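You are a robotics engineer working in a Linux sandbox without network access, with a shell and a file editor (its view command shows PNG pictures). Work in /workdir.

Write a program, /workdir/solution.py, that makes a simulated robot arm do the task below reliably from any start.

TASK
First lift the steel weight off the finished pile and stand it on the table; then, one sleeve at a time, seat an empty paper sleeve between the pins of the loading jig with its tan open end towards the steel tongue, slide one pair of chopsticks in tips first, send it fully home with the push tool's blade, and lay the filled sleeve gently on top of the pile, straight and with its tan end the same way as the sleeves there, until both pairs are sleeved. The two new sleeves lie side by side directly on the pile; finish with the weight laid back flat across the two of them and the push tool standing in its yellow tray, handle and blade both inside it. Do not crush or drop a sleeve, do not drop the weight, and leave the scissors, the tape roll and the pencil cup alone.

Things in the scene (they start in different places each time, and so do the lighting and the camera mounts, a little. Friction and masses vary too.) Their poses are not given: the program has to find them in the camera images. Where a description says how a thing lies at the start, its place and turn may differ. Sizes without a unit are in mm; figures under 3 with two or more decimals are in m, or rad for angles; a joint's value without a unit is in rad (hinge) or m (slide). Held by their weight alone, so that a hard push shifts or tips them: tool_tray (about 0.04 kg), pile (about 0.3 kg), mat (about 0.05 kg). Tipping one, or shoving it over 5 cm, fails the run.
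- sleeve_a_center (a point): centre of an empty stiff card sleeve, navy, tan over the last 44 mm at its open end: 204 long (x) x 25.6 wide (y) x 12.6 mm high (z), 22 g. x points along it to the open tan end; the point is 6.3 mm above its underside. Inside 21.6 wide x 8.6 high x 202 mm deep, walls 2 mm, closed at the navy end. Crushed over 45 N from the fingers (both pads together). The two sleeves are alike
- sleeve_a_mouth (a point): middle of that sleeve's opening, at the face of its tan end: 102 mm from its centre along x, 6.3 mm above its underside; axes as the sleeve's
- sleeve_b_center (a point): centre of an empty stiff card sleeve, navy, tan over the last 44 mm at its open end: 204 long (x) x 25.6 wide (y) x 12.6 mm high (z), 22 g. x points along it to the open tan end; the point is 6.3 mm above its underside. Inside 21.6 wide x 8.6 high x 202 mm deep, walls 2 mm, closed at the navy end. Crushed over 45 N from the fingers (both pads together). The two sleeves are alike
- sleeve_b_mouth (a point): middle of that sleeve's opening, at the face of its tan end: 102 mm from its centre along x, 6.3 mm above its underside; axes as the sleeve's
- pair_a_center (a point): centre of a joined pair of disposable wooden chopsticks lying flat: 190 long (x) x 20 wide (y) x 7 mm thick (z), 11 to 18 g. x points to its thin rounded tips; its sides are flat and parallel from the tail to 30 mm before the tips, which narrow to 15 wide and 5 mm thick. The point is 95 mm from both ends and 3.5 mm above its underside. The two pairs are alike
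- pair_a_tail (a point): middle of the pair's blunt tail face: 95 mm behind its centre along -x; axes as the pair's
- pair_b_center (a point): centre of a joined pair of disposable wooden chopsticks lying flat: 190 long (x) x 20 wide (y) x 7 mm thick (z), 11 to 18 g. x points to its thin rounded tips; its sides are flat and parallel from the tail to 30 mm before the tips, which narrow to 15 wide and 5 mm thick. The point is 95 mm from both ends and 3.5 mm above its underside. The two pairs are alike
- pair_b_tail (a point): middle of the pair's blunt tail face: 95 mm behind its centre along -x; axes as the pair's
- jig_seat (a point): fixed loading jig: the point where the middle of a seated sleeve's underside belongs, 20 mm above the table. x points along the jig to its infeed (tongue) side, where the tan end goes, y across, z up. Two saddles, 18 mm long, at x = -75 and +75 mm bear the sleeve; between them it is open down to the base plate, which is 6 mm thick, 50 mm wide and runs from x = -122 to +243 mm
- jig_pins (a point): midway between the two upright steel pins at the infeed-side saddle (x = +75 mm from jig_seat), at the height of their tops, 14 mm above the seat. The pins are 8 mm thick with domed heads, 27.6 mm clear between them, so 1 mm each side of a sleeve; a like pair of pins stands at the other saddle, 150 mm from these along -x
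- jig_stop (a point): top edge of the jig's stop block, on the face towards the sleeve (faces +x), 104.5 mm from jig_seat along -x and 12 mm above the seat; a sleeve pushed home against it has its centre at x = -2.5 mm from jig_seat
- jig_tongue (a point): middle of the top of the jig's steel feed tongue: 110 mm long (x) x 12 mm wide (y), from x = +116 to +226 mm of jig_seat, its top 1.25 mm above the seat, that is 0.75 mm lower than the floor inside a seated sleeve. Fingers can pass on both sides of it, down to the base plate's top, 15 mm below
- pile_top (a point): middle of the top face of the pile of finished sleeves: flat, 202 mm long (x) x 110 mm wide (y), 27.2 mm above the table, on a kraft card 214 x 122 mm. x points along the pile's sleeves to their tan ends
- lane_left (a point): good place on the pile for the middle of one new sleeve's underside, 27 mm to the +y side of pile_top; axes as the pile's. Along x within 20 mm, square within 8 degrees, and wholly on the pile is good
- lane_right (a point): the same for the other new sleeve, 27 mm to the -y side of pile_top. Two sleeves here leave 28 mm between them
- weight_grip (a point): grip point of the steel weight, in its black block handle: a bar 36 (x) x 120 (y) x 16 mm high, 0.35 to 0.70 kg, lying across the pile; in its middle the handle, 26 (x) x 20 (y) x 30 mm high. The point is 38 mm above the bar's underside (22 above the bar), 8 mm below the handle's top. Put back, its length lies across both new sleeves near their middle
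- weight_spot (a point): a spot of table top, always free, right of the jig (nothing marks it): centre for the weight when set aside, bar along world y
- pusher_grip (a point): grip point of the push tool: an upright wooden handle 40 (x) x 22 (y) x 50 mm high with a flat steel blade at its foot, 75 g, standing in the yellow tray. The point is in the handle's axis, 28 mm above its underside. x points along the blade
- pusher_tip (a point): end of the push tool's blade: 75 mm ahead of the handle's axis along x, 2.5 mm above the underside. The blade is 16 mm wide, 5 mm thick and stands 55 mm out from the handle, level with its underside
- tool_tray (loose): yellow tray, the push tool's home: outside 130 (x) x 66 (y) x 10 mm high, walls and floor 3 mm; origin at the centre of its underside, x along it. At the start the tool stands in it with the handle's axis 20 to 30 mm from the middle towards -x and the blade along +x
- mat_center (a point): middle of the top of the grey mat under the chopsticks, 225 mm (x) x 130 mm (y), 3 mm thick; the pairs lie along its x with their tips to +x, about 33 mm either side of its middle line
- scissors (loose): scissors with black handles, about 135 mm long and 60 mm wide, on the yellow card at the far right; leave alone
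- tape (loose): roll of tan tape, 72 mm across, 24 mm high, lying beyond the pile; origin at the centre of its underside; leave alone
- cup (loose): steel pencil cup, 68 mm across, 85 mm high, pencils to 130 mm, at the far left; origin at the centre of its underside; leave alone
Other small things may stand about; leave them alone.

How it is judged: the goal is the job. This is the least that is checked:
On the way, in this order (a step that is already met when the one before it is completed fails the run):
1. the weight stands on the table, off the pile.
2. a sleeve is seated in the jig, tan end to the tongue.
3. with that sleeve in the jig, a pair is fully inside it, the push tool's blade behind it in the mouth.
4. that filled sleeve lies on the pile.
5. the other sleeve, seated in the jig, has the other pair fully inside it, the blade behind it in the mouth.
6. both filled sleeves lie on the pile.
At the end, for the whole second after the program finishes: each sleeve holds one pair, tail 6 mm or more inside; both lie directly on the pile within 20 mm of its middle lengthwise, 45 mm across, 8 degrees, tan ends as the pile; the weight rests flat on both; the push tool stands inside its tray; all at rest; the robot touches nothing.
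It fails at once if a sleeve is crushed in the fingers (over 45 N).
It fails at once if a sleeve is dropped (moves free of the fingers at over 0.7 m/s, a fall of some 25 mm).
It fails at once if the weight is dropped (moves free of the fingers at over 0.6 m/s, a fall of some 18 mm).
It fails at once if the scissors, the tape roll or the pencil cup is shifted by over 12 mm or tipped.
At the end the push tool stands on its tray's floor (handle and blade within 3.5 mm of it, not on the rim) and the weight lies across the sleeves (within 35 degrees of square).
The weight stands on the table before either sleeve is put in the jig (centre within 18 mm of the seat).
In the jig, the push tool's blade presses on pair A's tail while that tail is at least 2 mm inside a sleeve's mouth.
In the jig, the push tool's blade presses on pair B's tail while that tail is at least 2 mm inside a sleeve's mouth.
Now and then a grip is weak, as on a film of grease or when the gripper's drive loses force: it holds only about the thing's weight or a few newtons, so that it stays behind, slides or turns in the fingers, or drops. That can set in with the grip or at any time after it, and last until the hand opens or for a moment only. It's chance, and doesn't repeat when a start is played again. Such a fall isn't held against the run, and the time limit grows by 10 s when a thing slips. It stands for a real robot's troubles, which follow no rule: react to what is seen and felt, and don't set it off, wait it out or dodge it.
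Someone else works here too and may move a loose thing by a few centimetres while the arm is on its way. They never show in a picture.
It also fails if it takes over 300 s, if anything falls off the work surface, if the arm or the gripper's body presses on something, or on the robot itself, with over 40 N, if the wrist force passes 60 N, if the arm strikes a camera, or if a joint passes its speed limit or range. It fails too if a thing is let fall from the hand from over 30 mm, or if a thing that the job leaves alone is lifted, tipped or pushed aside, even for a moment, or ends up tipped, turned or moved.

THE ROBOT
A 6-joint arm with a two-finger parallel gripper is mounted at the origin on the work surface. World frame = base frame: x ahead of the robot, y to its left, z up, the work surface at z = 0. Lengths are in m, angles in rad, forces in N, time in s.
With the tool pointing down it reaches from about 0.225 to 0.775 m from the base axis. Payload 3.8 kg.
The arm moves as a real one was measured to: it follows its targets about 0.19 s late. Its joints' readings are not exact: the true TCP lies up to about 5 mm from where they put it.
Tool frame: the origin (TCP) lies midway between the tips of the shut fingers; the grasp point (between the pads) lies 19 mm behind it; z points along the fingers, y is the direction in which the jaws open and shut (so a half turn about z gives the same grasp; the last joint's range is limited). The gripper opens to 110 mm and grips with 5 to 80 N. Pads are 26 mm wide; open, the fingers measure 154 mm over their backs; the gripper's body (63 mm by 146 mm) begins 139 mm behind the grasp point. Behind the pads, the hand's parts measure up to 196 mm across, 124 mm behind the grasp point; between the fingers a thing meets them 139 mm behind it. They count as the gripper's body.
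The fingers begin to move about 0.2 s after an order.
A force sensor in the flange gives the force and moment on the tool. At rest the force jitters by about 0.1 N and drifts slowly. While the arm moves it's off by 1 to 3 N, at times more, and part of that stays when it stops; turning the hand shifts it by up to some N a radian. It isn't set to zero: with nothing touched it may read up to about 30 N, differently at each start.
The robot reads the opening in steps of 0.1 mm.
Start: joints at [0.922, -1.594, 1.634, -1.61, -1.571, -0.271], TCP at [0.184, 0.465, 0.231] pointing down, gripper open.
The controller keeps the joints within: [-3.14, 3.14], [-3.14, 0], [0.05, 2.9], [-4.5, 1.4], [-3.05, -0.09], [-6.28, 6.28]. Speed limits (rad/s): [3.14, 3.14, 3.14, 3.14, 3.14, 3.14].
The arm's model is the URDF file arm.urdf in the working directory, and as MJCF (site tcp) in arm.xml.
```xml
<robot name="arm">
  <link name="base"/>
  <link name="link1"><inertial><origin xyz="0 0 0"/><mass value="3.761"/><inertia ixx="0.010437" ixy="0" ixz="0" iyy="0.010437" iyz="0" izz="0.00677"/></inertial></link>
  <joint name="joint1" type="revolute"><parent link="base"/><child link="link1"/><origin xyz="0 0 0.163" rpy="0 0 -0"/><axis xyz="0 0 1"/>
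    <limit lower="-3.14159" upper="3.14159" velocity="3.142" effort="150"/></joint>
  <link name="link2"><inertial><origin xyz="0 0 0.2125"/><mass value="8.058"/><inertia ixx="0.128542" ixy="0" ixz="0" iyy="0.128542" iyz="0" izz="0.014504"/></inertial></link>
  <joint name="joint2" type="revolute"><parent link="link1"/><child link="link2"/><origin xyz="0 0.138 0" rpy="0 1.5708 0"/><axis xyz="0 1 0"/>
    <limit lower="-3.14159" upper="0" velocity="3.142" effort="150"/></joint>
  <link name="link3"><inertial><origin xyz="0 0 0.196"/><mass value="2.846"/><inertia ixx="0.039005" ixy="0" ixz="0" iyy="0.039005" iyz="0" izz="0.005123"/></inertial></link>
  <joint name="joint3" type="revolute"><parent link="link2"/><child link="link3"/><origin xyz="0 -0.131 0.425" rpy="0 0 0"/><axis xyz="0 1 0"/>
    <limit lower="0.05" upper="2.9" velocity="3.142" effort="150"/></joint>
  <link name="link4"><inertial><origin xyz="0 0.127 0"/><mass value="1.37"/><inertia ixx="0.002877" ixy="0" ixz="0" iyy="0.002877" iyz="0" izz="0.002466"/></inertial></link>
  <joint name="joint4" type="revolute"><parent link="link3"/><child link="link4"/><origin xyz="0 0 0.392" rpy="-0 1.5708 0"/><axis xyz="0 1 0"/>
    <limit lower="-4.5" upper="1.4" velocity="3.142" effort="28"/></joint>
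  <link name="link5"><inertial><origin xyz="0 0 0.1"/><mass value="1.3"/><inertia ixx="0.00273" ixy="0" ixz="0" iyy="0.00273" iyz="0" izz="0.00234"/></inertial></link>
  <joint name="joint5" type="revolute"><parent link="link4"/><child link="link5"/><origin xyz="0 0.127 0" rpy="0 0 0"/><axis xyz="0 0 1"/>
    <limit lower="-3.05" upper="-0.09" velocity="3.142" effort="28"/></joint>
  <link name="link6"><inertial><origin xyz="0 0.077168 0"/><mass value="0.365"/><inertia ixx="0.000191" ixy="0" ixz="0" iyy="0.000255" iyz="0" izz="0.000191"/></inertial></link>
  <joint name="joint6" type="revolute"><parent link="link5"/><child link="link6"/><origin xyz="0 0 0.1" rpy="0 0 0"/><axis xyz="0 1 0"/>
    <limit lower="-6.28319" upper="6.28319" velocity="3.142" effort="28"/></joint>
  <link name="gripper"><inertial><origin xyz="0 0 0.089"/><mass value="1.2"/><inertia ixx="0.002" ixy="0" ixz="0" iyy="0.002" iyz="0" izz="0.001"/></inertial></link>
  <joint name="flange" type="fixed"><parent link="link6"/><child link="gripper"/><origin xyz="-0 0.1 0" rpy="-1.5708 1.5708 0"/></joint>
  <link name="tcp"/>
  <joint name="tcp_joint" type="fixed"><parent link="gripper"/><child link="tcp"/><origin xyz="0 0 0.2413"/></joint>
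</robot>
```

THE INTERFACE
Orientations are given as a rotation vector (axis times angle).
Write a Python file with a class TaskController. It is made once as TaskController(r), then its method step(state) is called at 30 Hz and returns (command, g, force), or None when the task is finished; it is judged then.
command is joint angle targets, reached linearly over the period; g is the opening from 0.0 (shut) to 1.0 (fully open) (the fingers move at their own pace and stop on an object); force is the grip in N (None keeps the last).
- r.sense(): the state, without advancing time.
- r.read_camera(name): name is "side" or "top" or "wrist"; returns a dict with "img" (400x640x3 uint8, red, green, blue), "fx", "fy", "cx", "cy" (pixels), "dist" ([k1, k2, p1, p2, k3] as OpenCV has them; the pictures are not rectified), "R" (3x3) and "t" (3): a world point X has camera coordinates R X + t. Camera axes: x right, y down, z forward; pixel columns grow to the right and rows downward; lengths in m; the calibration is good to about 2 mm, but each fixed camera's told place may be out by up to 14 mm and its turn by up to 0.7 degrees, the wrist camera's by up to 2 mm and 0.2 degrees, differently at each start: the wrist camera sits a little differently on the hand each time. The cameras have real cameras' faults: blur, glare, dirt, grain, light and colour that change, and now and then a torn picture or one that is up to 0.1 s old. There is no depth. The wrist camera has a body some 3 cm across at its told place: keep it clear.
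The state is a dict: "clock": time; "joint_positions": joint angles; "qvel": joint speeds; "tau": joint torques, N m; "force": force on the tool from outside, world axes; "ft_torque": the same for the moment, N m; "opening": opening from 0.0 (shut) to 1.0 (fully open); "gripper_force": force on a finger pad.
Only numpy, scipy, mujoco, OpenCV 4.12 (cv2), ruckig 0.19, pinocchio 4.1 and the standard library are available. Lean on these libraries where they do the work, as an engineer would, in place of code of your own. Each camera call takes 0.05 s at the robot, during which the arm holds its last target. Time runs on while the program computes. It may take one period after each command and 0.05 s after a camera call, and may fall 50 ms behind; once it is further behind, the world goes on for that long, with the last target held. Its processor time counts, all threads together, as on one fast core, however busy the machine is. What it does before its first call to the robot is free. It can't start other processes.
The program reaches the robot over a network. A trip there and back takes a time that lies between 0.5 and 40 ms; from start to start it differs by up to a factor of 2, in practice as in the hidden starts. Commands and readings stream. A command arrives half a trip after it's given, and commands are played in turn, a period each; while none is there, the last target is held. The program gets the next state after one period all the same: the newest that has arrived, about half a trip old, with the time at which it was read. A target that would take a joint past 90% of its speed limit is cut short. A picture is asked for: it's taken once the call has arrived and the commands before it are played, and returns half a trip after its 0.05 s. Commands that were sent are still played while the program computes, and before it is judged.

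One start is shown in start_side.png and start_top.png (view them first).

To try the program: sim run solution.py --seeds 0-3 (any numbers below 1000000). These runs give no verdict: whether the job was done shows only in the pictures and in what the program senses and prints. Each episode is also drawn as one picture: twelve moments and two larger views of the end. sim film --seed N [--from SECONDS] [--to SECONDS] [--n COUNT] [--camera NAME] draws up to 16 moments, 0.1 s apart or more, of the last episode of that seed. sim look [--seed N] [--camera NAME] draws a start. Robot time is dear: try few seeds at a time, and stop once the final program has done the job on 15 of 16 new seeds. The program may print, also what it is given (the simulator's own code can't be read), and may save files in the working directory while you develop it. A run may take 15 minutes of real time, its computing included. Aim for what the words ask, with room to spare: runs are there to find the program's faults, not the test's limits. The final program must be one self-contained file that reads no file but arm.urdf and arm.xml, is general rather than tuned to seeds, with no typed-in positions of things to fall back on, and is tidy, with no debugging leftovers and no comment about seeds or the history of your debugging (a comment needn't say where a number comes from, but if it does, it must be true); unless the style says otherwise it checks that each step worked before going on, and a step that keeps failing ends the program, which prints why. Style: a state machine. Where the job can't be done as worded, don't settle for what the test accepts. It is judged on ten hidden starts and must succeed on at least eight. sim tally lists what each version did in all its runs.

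```bash
cd /workdir; ls -la; cat arm.xml; sim --help; nproc
```

View /workdir/start_side.png

View /workdir/start_top.png

```text
total 624
drwxr-xr-x  3 agent agent   4096 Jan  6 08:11 .
drwxr-xr-x 23 root  root    4096 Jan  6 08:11 ..
-rw-r--r--  1 agent agent   2853 Jan  1  1970 arm.urdf
-rw-r--r--  1 agent agent   1907 Jan  1  1970 arm.xml
drwxr-xr-x  2 agent agent   4096 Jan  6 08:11 pics
-rw-r--r--  1 agent agent 333551 Jan  1  1970 start_side.png
-rw-r--r--  1 agent agent 278685 Jan  1  1970 start_top.png
<mujoco model="arm">
  <compiler angle="radian" eulerseq="XYZ"/>
  <worldbody>
    <body name="link1" pos="0 0 0.163" euler="0 0 -0">
      <joint name="joint1" axis="0 0 1" range="-3.14159 3.14159" armature="2.93"/>
      <inertial pos="0 0 0" mass="3.761" fullinertia="0.010437 0.010437 0.00677 0 0 0"/>
      <body name="link2" pos="0 0.138 0" euler="0 1.5708 0">
        <joint name="joint2" axis="0 1 0" range="-3.14159 0" armature="2.94"/>
        <inertial pos="0 0 0.2125" mass="8.058" fullinertia="0.128542 0.128542 0.014504 0 0 0"/>
        <body name="link3" pos="0 -0.131 0.425" euler="0 0 0">
          <joint name="joint3" axis="0 1 0" range="0.05 2.9" armature="2.6"/>
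          <inertial pos="0 0 0.196" mass="2.846" fullinertia="0.039005 0.039005 0.005123 0 0 0"/>
          <body name="link4" pos="0 0 0.392" euler="-0 1.5708 0">
            <joint name="joint4" axis="0 1 0" range="-4.5 1.4" armature="0.307"/>
            <inertial pos="0 0.127 0" mass="1.37" fullinertia="0.002877 0.002877 0.002466 0 0 0"/>
            <body name="link5" pos="0 0.127 0" euler="0 0 0">
              <joint name="joint5" axis="0 0 1" range="-3.05 -0.09" armature="0.302"/>
              <inertial pos="0 0 0.1" mass="1.3" fullinertia="0.00273 0.00273 0.00234 0 0 0"/>
              <body name="link6" pos="0 0 0.1" euler="0 0 0">
                <joint name="joint6" axis="0 1 0" range="-6.28319 6.28319" armature="0.292"/>
                <inertial pos="0 0.077168 0" mass="0.365" fullinertia="0.000191 0.000255 0.000191 0 0 0"/>
                <body name="gripper" pos="-0 0.1 0" euler="-1.5708 1.5708 0">
                  <inertial pos="0 0 0.089" mass="1.2" diaginertia="0.002 0.002 0.001"/>
                  <site name="tcp" pos="0 0 0.2413"/>
                </body>
              </body>
            </body>
          </body>
        </body>
      </body>
    </body>
  </worldbody>
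</mujoco>usage: sim [-h] {run,look,film,tally} ...

positional arguments:
  {run,look,film,tally}

options:
  -h, --help            show this help message and exit
4
```

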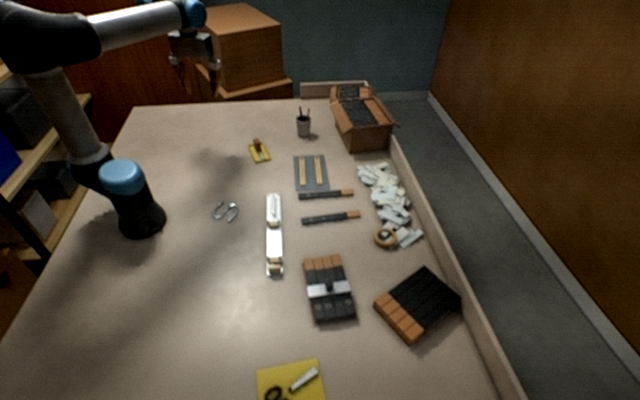

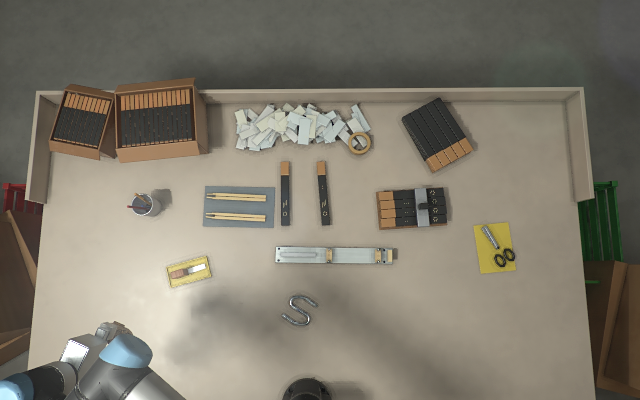

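```bash
cd /workdir; for c in run look film tally; do sim $c --help; done; sim look --seed 1 --camera wrist; sim look --seed 1;sim look --seed 2 --camera top; ls pics; python3 -c "import cv2,sys;print(sys.version)"; python3 -c "import matplotlib"
```

```text
usage: sim run [-h] [--seeds SEEDS] [--film] program

positional arguments:
  program

options:
  -h, --help     show this help message and exit
  --seeds SEEDS
  --film
usage: sim look [-h] [--seed SEED] [--camera CAMERA]

options:
  -h, --help       show this help message and exit
  --seed SEED
  --camera CAMERA
usage: sim film [-h] [--seed SEED] [--from START] [--to STOP] [--n N]
                [--camera CAMERA]

options:
  -h, --help       show this help message and exit
  --seed SEED
  --from START
  --to STOP
  --n N
  --camera CAMERA
usage: sim tally [-h] [program]

positional arguments:
  program

options:
  -h, --help  show this help message and exit
picture: /workdir/pics/look_1.png
picture: /workdir/pics/look_2.png
picture: /workdir/pics/look_3.png
look_1.png
look_2.png
look_3.png
3.13.15 (main, Aug  5 2026, 12:25:43) [GCC 15.3.0]
Traceback (most recent call last):
  File "<string>", line 1, in <module>
    import matplotlib
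ModuleNotFoundError: No module named 'matplotlib'
```

View /workdir/pics/look_1.png

View /workdir/pics/look_2.png

View /workdir/pics/look_3.png

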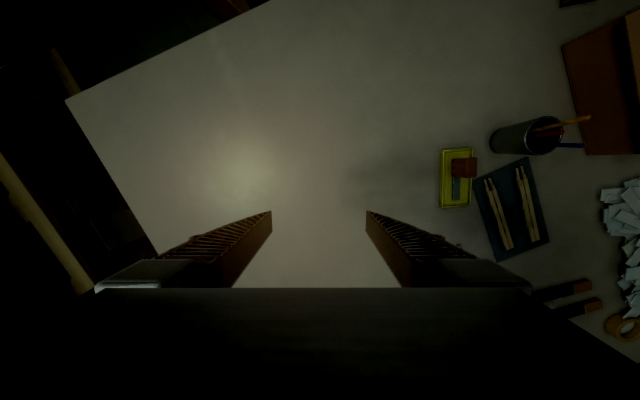

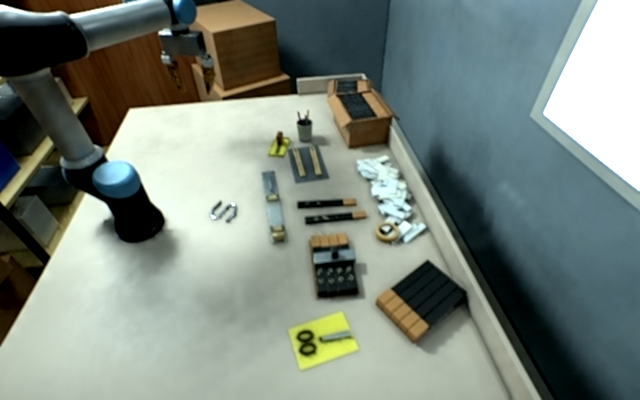

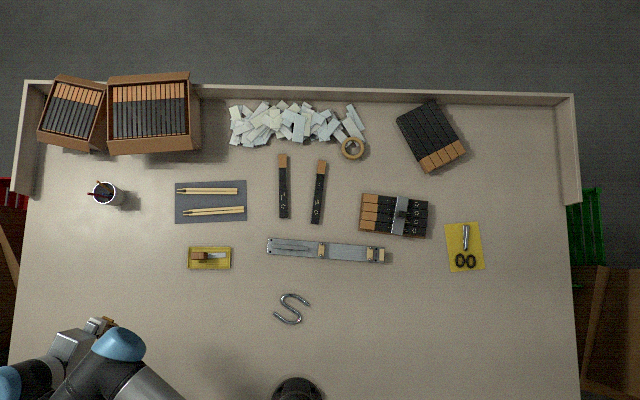

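```bash
cd /workdir; cat > dev/p1.py <<'E'
import numpy as np, mujoco, pickle, time, os, glob
from scipy.spatial.transform import Rotation as Rot
np.set_printoptions(precision=4,suppress=True)
def Rd(y): 
    c,s=np.cos(y),np.sin(y); return np.array([[c,s,0],[s,-c,0],[0,0,-1.]])
class TaskController:
    def __init__(s,r):
        s.r=r; s.n=0
        s.m=mujoco.MjModel.from_xml_path('arm.xml'); s.d=mujoco.MjData(s.m)
        s.gen=None; s.pics=[]; s.log=[]; s.g=1.0
    def fk(s,q):
        s.d.qpos[:]=q; mujoco.mj_kinematics(s.m,s.d); return s.d.site_xpos[0].copy(),s.d.site_xmat[0].reshape(3,3).copy()
    def ik(s,p,y):
        q=s.q.copy();J=np.zeros((6,6))
        for i in range(5):
            a,R=s.fk(q); e=np.r_[p-a,Rot.from_matrix(Rd(y)@R.T).as_rotvec()]
            mujoco.mj_comPos(s.m,s.d); mujoco.mj_jacSite(s.m,s.d,J[:3],J[3:],0); q+=np.linalg.solve(J,e)
        return q
    def move(s,p,y):
        p=np.array(p);p0,y0=s.p,s.y
        T=max(0.6,np.linalg.norm(p-p0)/0.25,abs(y-y0)/1.2);n=int(T*30)
        for i in range(1,n+1):
            u=i/n;u=u**3*(10-15*u+6*u*u);s.p=p0+u*(p-p0);s.y=y0+u*(y-y0);s.q=s.ik(s.p,s.y);yield
        for i in range(20): yield
    def snap(s,c):
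        k=s.r.read_camera(c);k['name']=c;k['q']=s.st['joint_positions'];k['p'],k['Rt']=s.fk(k['q']);k['open']=s.st['opening'];s.pics.append(k)
        if c=='wrist':
            C=-k['R'].T@k['t'];print(k['Rt'].T@(C-k['p']),k['p']-s.p,s.st['force'])
    def run(s):
        s.q=np.array(s.st['joint_positions']);s.p,R=s.fk(s.q);s.y=np.arctan2(R[1,0],R[0,0])
        for c in ['top','top','top','side','wrist']: s.snap(c)
        h=np.pi/2
        for p,y,g in [((.40,.33,.11),-h,.5),((.58,.2,.08),-h,.5),((.6,-.05,.06),0,.5),((.57,-.32,.11),h,.5),((.43,-.08,.07),h,.5),((.43,.08,.07),h,0)]:
            s.g=g
            yield from s.move(p,y)
            s.snap('wrist');yield
            s.snap('wrist');yield
        s.snap('top');s.snap('side')
        pickle.dump((s.pics,s.log),open('data/s%02d.pkl'%len(glob.glob('data/s*.pkl')) if 0 else 'data/s_%d.pkl'%abs(int(s.pics[0]['t'][0]*1e6)),'wb'))
    def step(s,st):
        s.st=st
        if s.gen is None: s.gen=s.run()
        try: next(s.gen)
        except StopIteration: return None
        s.log.append((st,s.q.copy()))
        return s.q,s.g,20
E
time sim run dev/p1.py --seeds 0-3; ls data pics
```

```text
seed 0: ran (13.13 s)
  peaks (forces smoothed over 0.04 s; joint_speed as a share of its limit): {'wrist_N': 2.44, 'joint_speed': 0.86}
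  printed:
    [-0.0671 -0.0023 -0.2227] [0. 0. 0.] [  4.0979   7.5579 -12.6391]
    [-0.067  -0.0023 -0.2227] [0. 0. 0.] [  1.8989   7.9236 -13.2547]
    [-0.067  -0.0023 -0.2227] [-0.  0.  0.] [  1.9793   8.164  -13.1003]
    [-0.0671 -0.0023 -0.2227] [-0. -0. -0.] [  1.0549   8.0041 -12.9363]
    [-0.0671 -0.0023 -0.2227] [-0. -0.  0.] [  1.0469   7.9037 -12.8184]
    [-0.0671 -0.0023 -0.2227] [0. 0. 0.] [ -3.0237   0.6808 -12.8791]
    [-0.0671 -0.0023 -0.2227] [ 0. -0.  0.] [ -3.2572   0.7226 -12.8309]
    [-0.067  -0.0023 -0.2227] [-0.  0. -0.] [  4.5223  -3.765  -12.9114]
    [-0.0671 -0.0023 -0.2227] [-0.  0. -0.] [  4.4652  -3.8285 -12.8616]
    [-0.067  -0.0023 -0.2227] [ 0. -0.  0.] [  3.8789  -5.0282 -12.3599]
    [-0.0671 -0.0023 -0.2227] [0. 0. 0.] [  3.9259  -4.9081 -12.3705]
    [-0.067  -0.0023 -0.2227] [ 0. -0.  0.] [  3.5102  -4.6186 -12.8765]
    [-0.0671 -0.0023 -0.2227] [ 0. -0.  0.] [  3.5248  -4.5227 -12.9193]
seed 1: ran (13.2 s)
  peaks (forces smoothed over 0.04 s; joint_speed as a share of its limit): {'wrist_N': 2.43, 'joint_speed': 0.86}
  printed:
    [-0.067  -0.0023 -0.2227] [0. 0. 0.] [ 1.0376 -7.432  -3.2653]
    [-0.0671 -0.0023 -0.2227] [-0. -0. -0.] [ 1.6352 -5.946  -3.1572]
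    [-0.067  -0.0023 -0.2227] [-0.  0.  0.] [ 1.868  -5.9863 -3.2044]
    [-0.0671 -0.0023 -0.2228] [-0.0001 -0.     -0.    ] [ 2.4964 -5.4603 -3.757 ]
    [-0.067  -0.0023 -0.2227] [-0.  0. -0.] [ 2.1807 -5.3785 -3.6718]
    [-0.0671 -0.0023 -0.2227] [0. 0. 0.] [ 0.5353 -0.2421 -3.1222]
    [-0.067  -0.0023 -0.2227] [0. 0. 0.] [ 0.4537 -0.3802 -3.247 ]
    [-0.067  -0.0023 -0.2227] [0. 0. 0.] [-4.2177 -1.8128 -2.9227]
    [-0.067  -0.0023 -0.2227] [-0.  0. -0.] [-4.5872 -1.9097 -2.7671]
    [-0.067  -0.0023 -0.2227] [ 0. -0.  0.] [-4.9283 -2.0487 -3.0772]
    [-0.067  -0.0023 -0.2227] [ 0. -0.  0.] [-5.0383 -1.918  -3.1159]
    [-0.067  -0.0023 -0.2227] [ 0.     -0.0001  0.    ] [-4.2466 -2.2061 -3.2056]
    [-0.067  -0.0023 -0.2227] [ 0. -0.  0.] [-4.4563 -2.3839 -3.3878]
seed 2: ran (13.16 s)
  peaks (forces smoothed over 0.04 s; joint_speed as a share of its limit): {'wrist_N': 2.43, 'joint_speed': 0.86}; upsets: ['sleeve_a was moved 19 mm at 3.1 s']
  printed:
    [-0.067  -0.0023 -0.2227] [0. 0. 0.] [ -0.3092  -2.6455 -10.9069]
    [-0.067  -0.0023 -0.2227] [-0.  0.  0.] [ -0.2436  -2.3596 -11.3397]
    [-0.0671 -0.0023 -0.2227] [-0. -0.  0.] [ -0.4509  -2.5399 -11.3703]
    [-0.067  -0.0023 -0.2227] [0. 0. 0.] [ -0.1905  -2.4329 -10.5323]
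    [-0.0671 -0.0023 -0.2227] [-0. -0. -0.] [ -0.0122  -2.6181 -10.4044]
    [-0.067  -0.0023 -0.2227] [0. 0. 0.] [ -1.8925  -0.6948 -10.3927]
    [-0.0671 -0.0023 -0.2227] [0. 0. 0.] [ -1.6411  -0.5631 -10.5641]
    [-0.067  -0.0023 -0.2228] [-0.  0. -0.] [ -3.118   -1.8793 -10.9142]
    [-0.067  -0.0023 -0.2227] [-0. -0.  0.] [ -2.9564  -1.9822 -11.1352]
    [-0.067  -0.0023 -0.2227] [ 0. -0.  0.] [ -3.1092  -2.1264 -10.7142]
    [-0.0671 -0.0023 -0.2227] [ 0.  0. -0.] [ -2.9979  -2.2407 -11.0098]
    [-0.067  -0.0023 -0.2227] [-0. -0.  0.] [ -3.1889  -2.4938 -10.8085]
    [-0.067  -0.0023 -0.2227] [ 0. -0.  0.] [ -3.3683  -2.3977 -10.8361]
seed 3: ran (13.17 s)
  peaks (forces smoothed over 0.04 s; joint_speed as a share of its limit): {'wrist_N': 2.43, 'joint_speed': 0.86}; upsets: ['sleeve_a was moved 25 mm at 3.0 s']
  printed:
    [-0.067  -0.0023 -0.2227] [0. 0. 0.] [3.6363 0.1426 0.6466]
    [-0.0671 -0.0023 -0.2227] [-0.  0.  0.] [ 2.8684 -0.065   0.1069]
    [-0.0671 -0.0023 -0.2227] [ 0. -0. -0.] [ 3.0532 -0.0069  0.0278]
    [-0.067  -0.0023 -0.2227] [-0.0001  0.     -0.    ] [2.8613 0.2601 0.0584]
    [-0.067  -0.0023 -0.2227] [-0.  0. -0.] [2.7895 0.3052 0.1758]
    [-0.0671 -0.0023 -0.2227] [0. 0. 0.] [ 2.0214 -0.3875  0.1893]
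    [-0.0671 -0.0023 -0.2227] [0. 0. 0.] [ 2.048  -0.3096  0.2668]
    [-0.067  -0.0023 -0.2227] [0. 0. 0.] [ 2.499  -1.9122  0.1611]
    [-0.067  -0.0023 -0.2227] [-0. -0. -0.] [ 2.4424 -1.8227 -0.0379]
    [-0.067  -0.0023 -0.2227] [-0. -0. -0.] [ 2.4942 -2.0796  0.2699]
    [-0.067  -0.0023 -0.2227] [ 0. -0.  0.] [ 2.5829 -2.2067  0.2836]
    [-0.067  -0.0023 -0.2227] [ 0. -0.  0.] [ 1.8756 -2.1634 -0.284 ]
    [-0.0671 -0.0023 -0.2227] [ 0. -0. -0.] [ 2.091  -2.1873 -0.373 ]
seed 0 drawn, picture: /workdir/pics/film_5_0.png
seed 1 drawn, picture: /workdir/pics/film_5_1.png
seed 2 drawn, picture: /workdir/pics/film_5_2.png
seed 3 drawn, picture: /workdir/pics/film_5_3.png
4 run
data:
s_18563.pkl
s_48417.pkl
s_49983.pkl
s_61890.pkl

pics:
film_5_0.png
film_5_1.png
film_5_2.png
film_5_3.png
look_1.png
look_2.png
look_3.png

real	0m16.744s
user	0m0.022s
sys	0m0.007s
```

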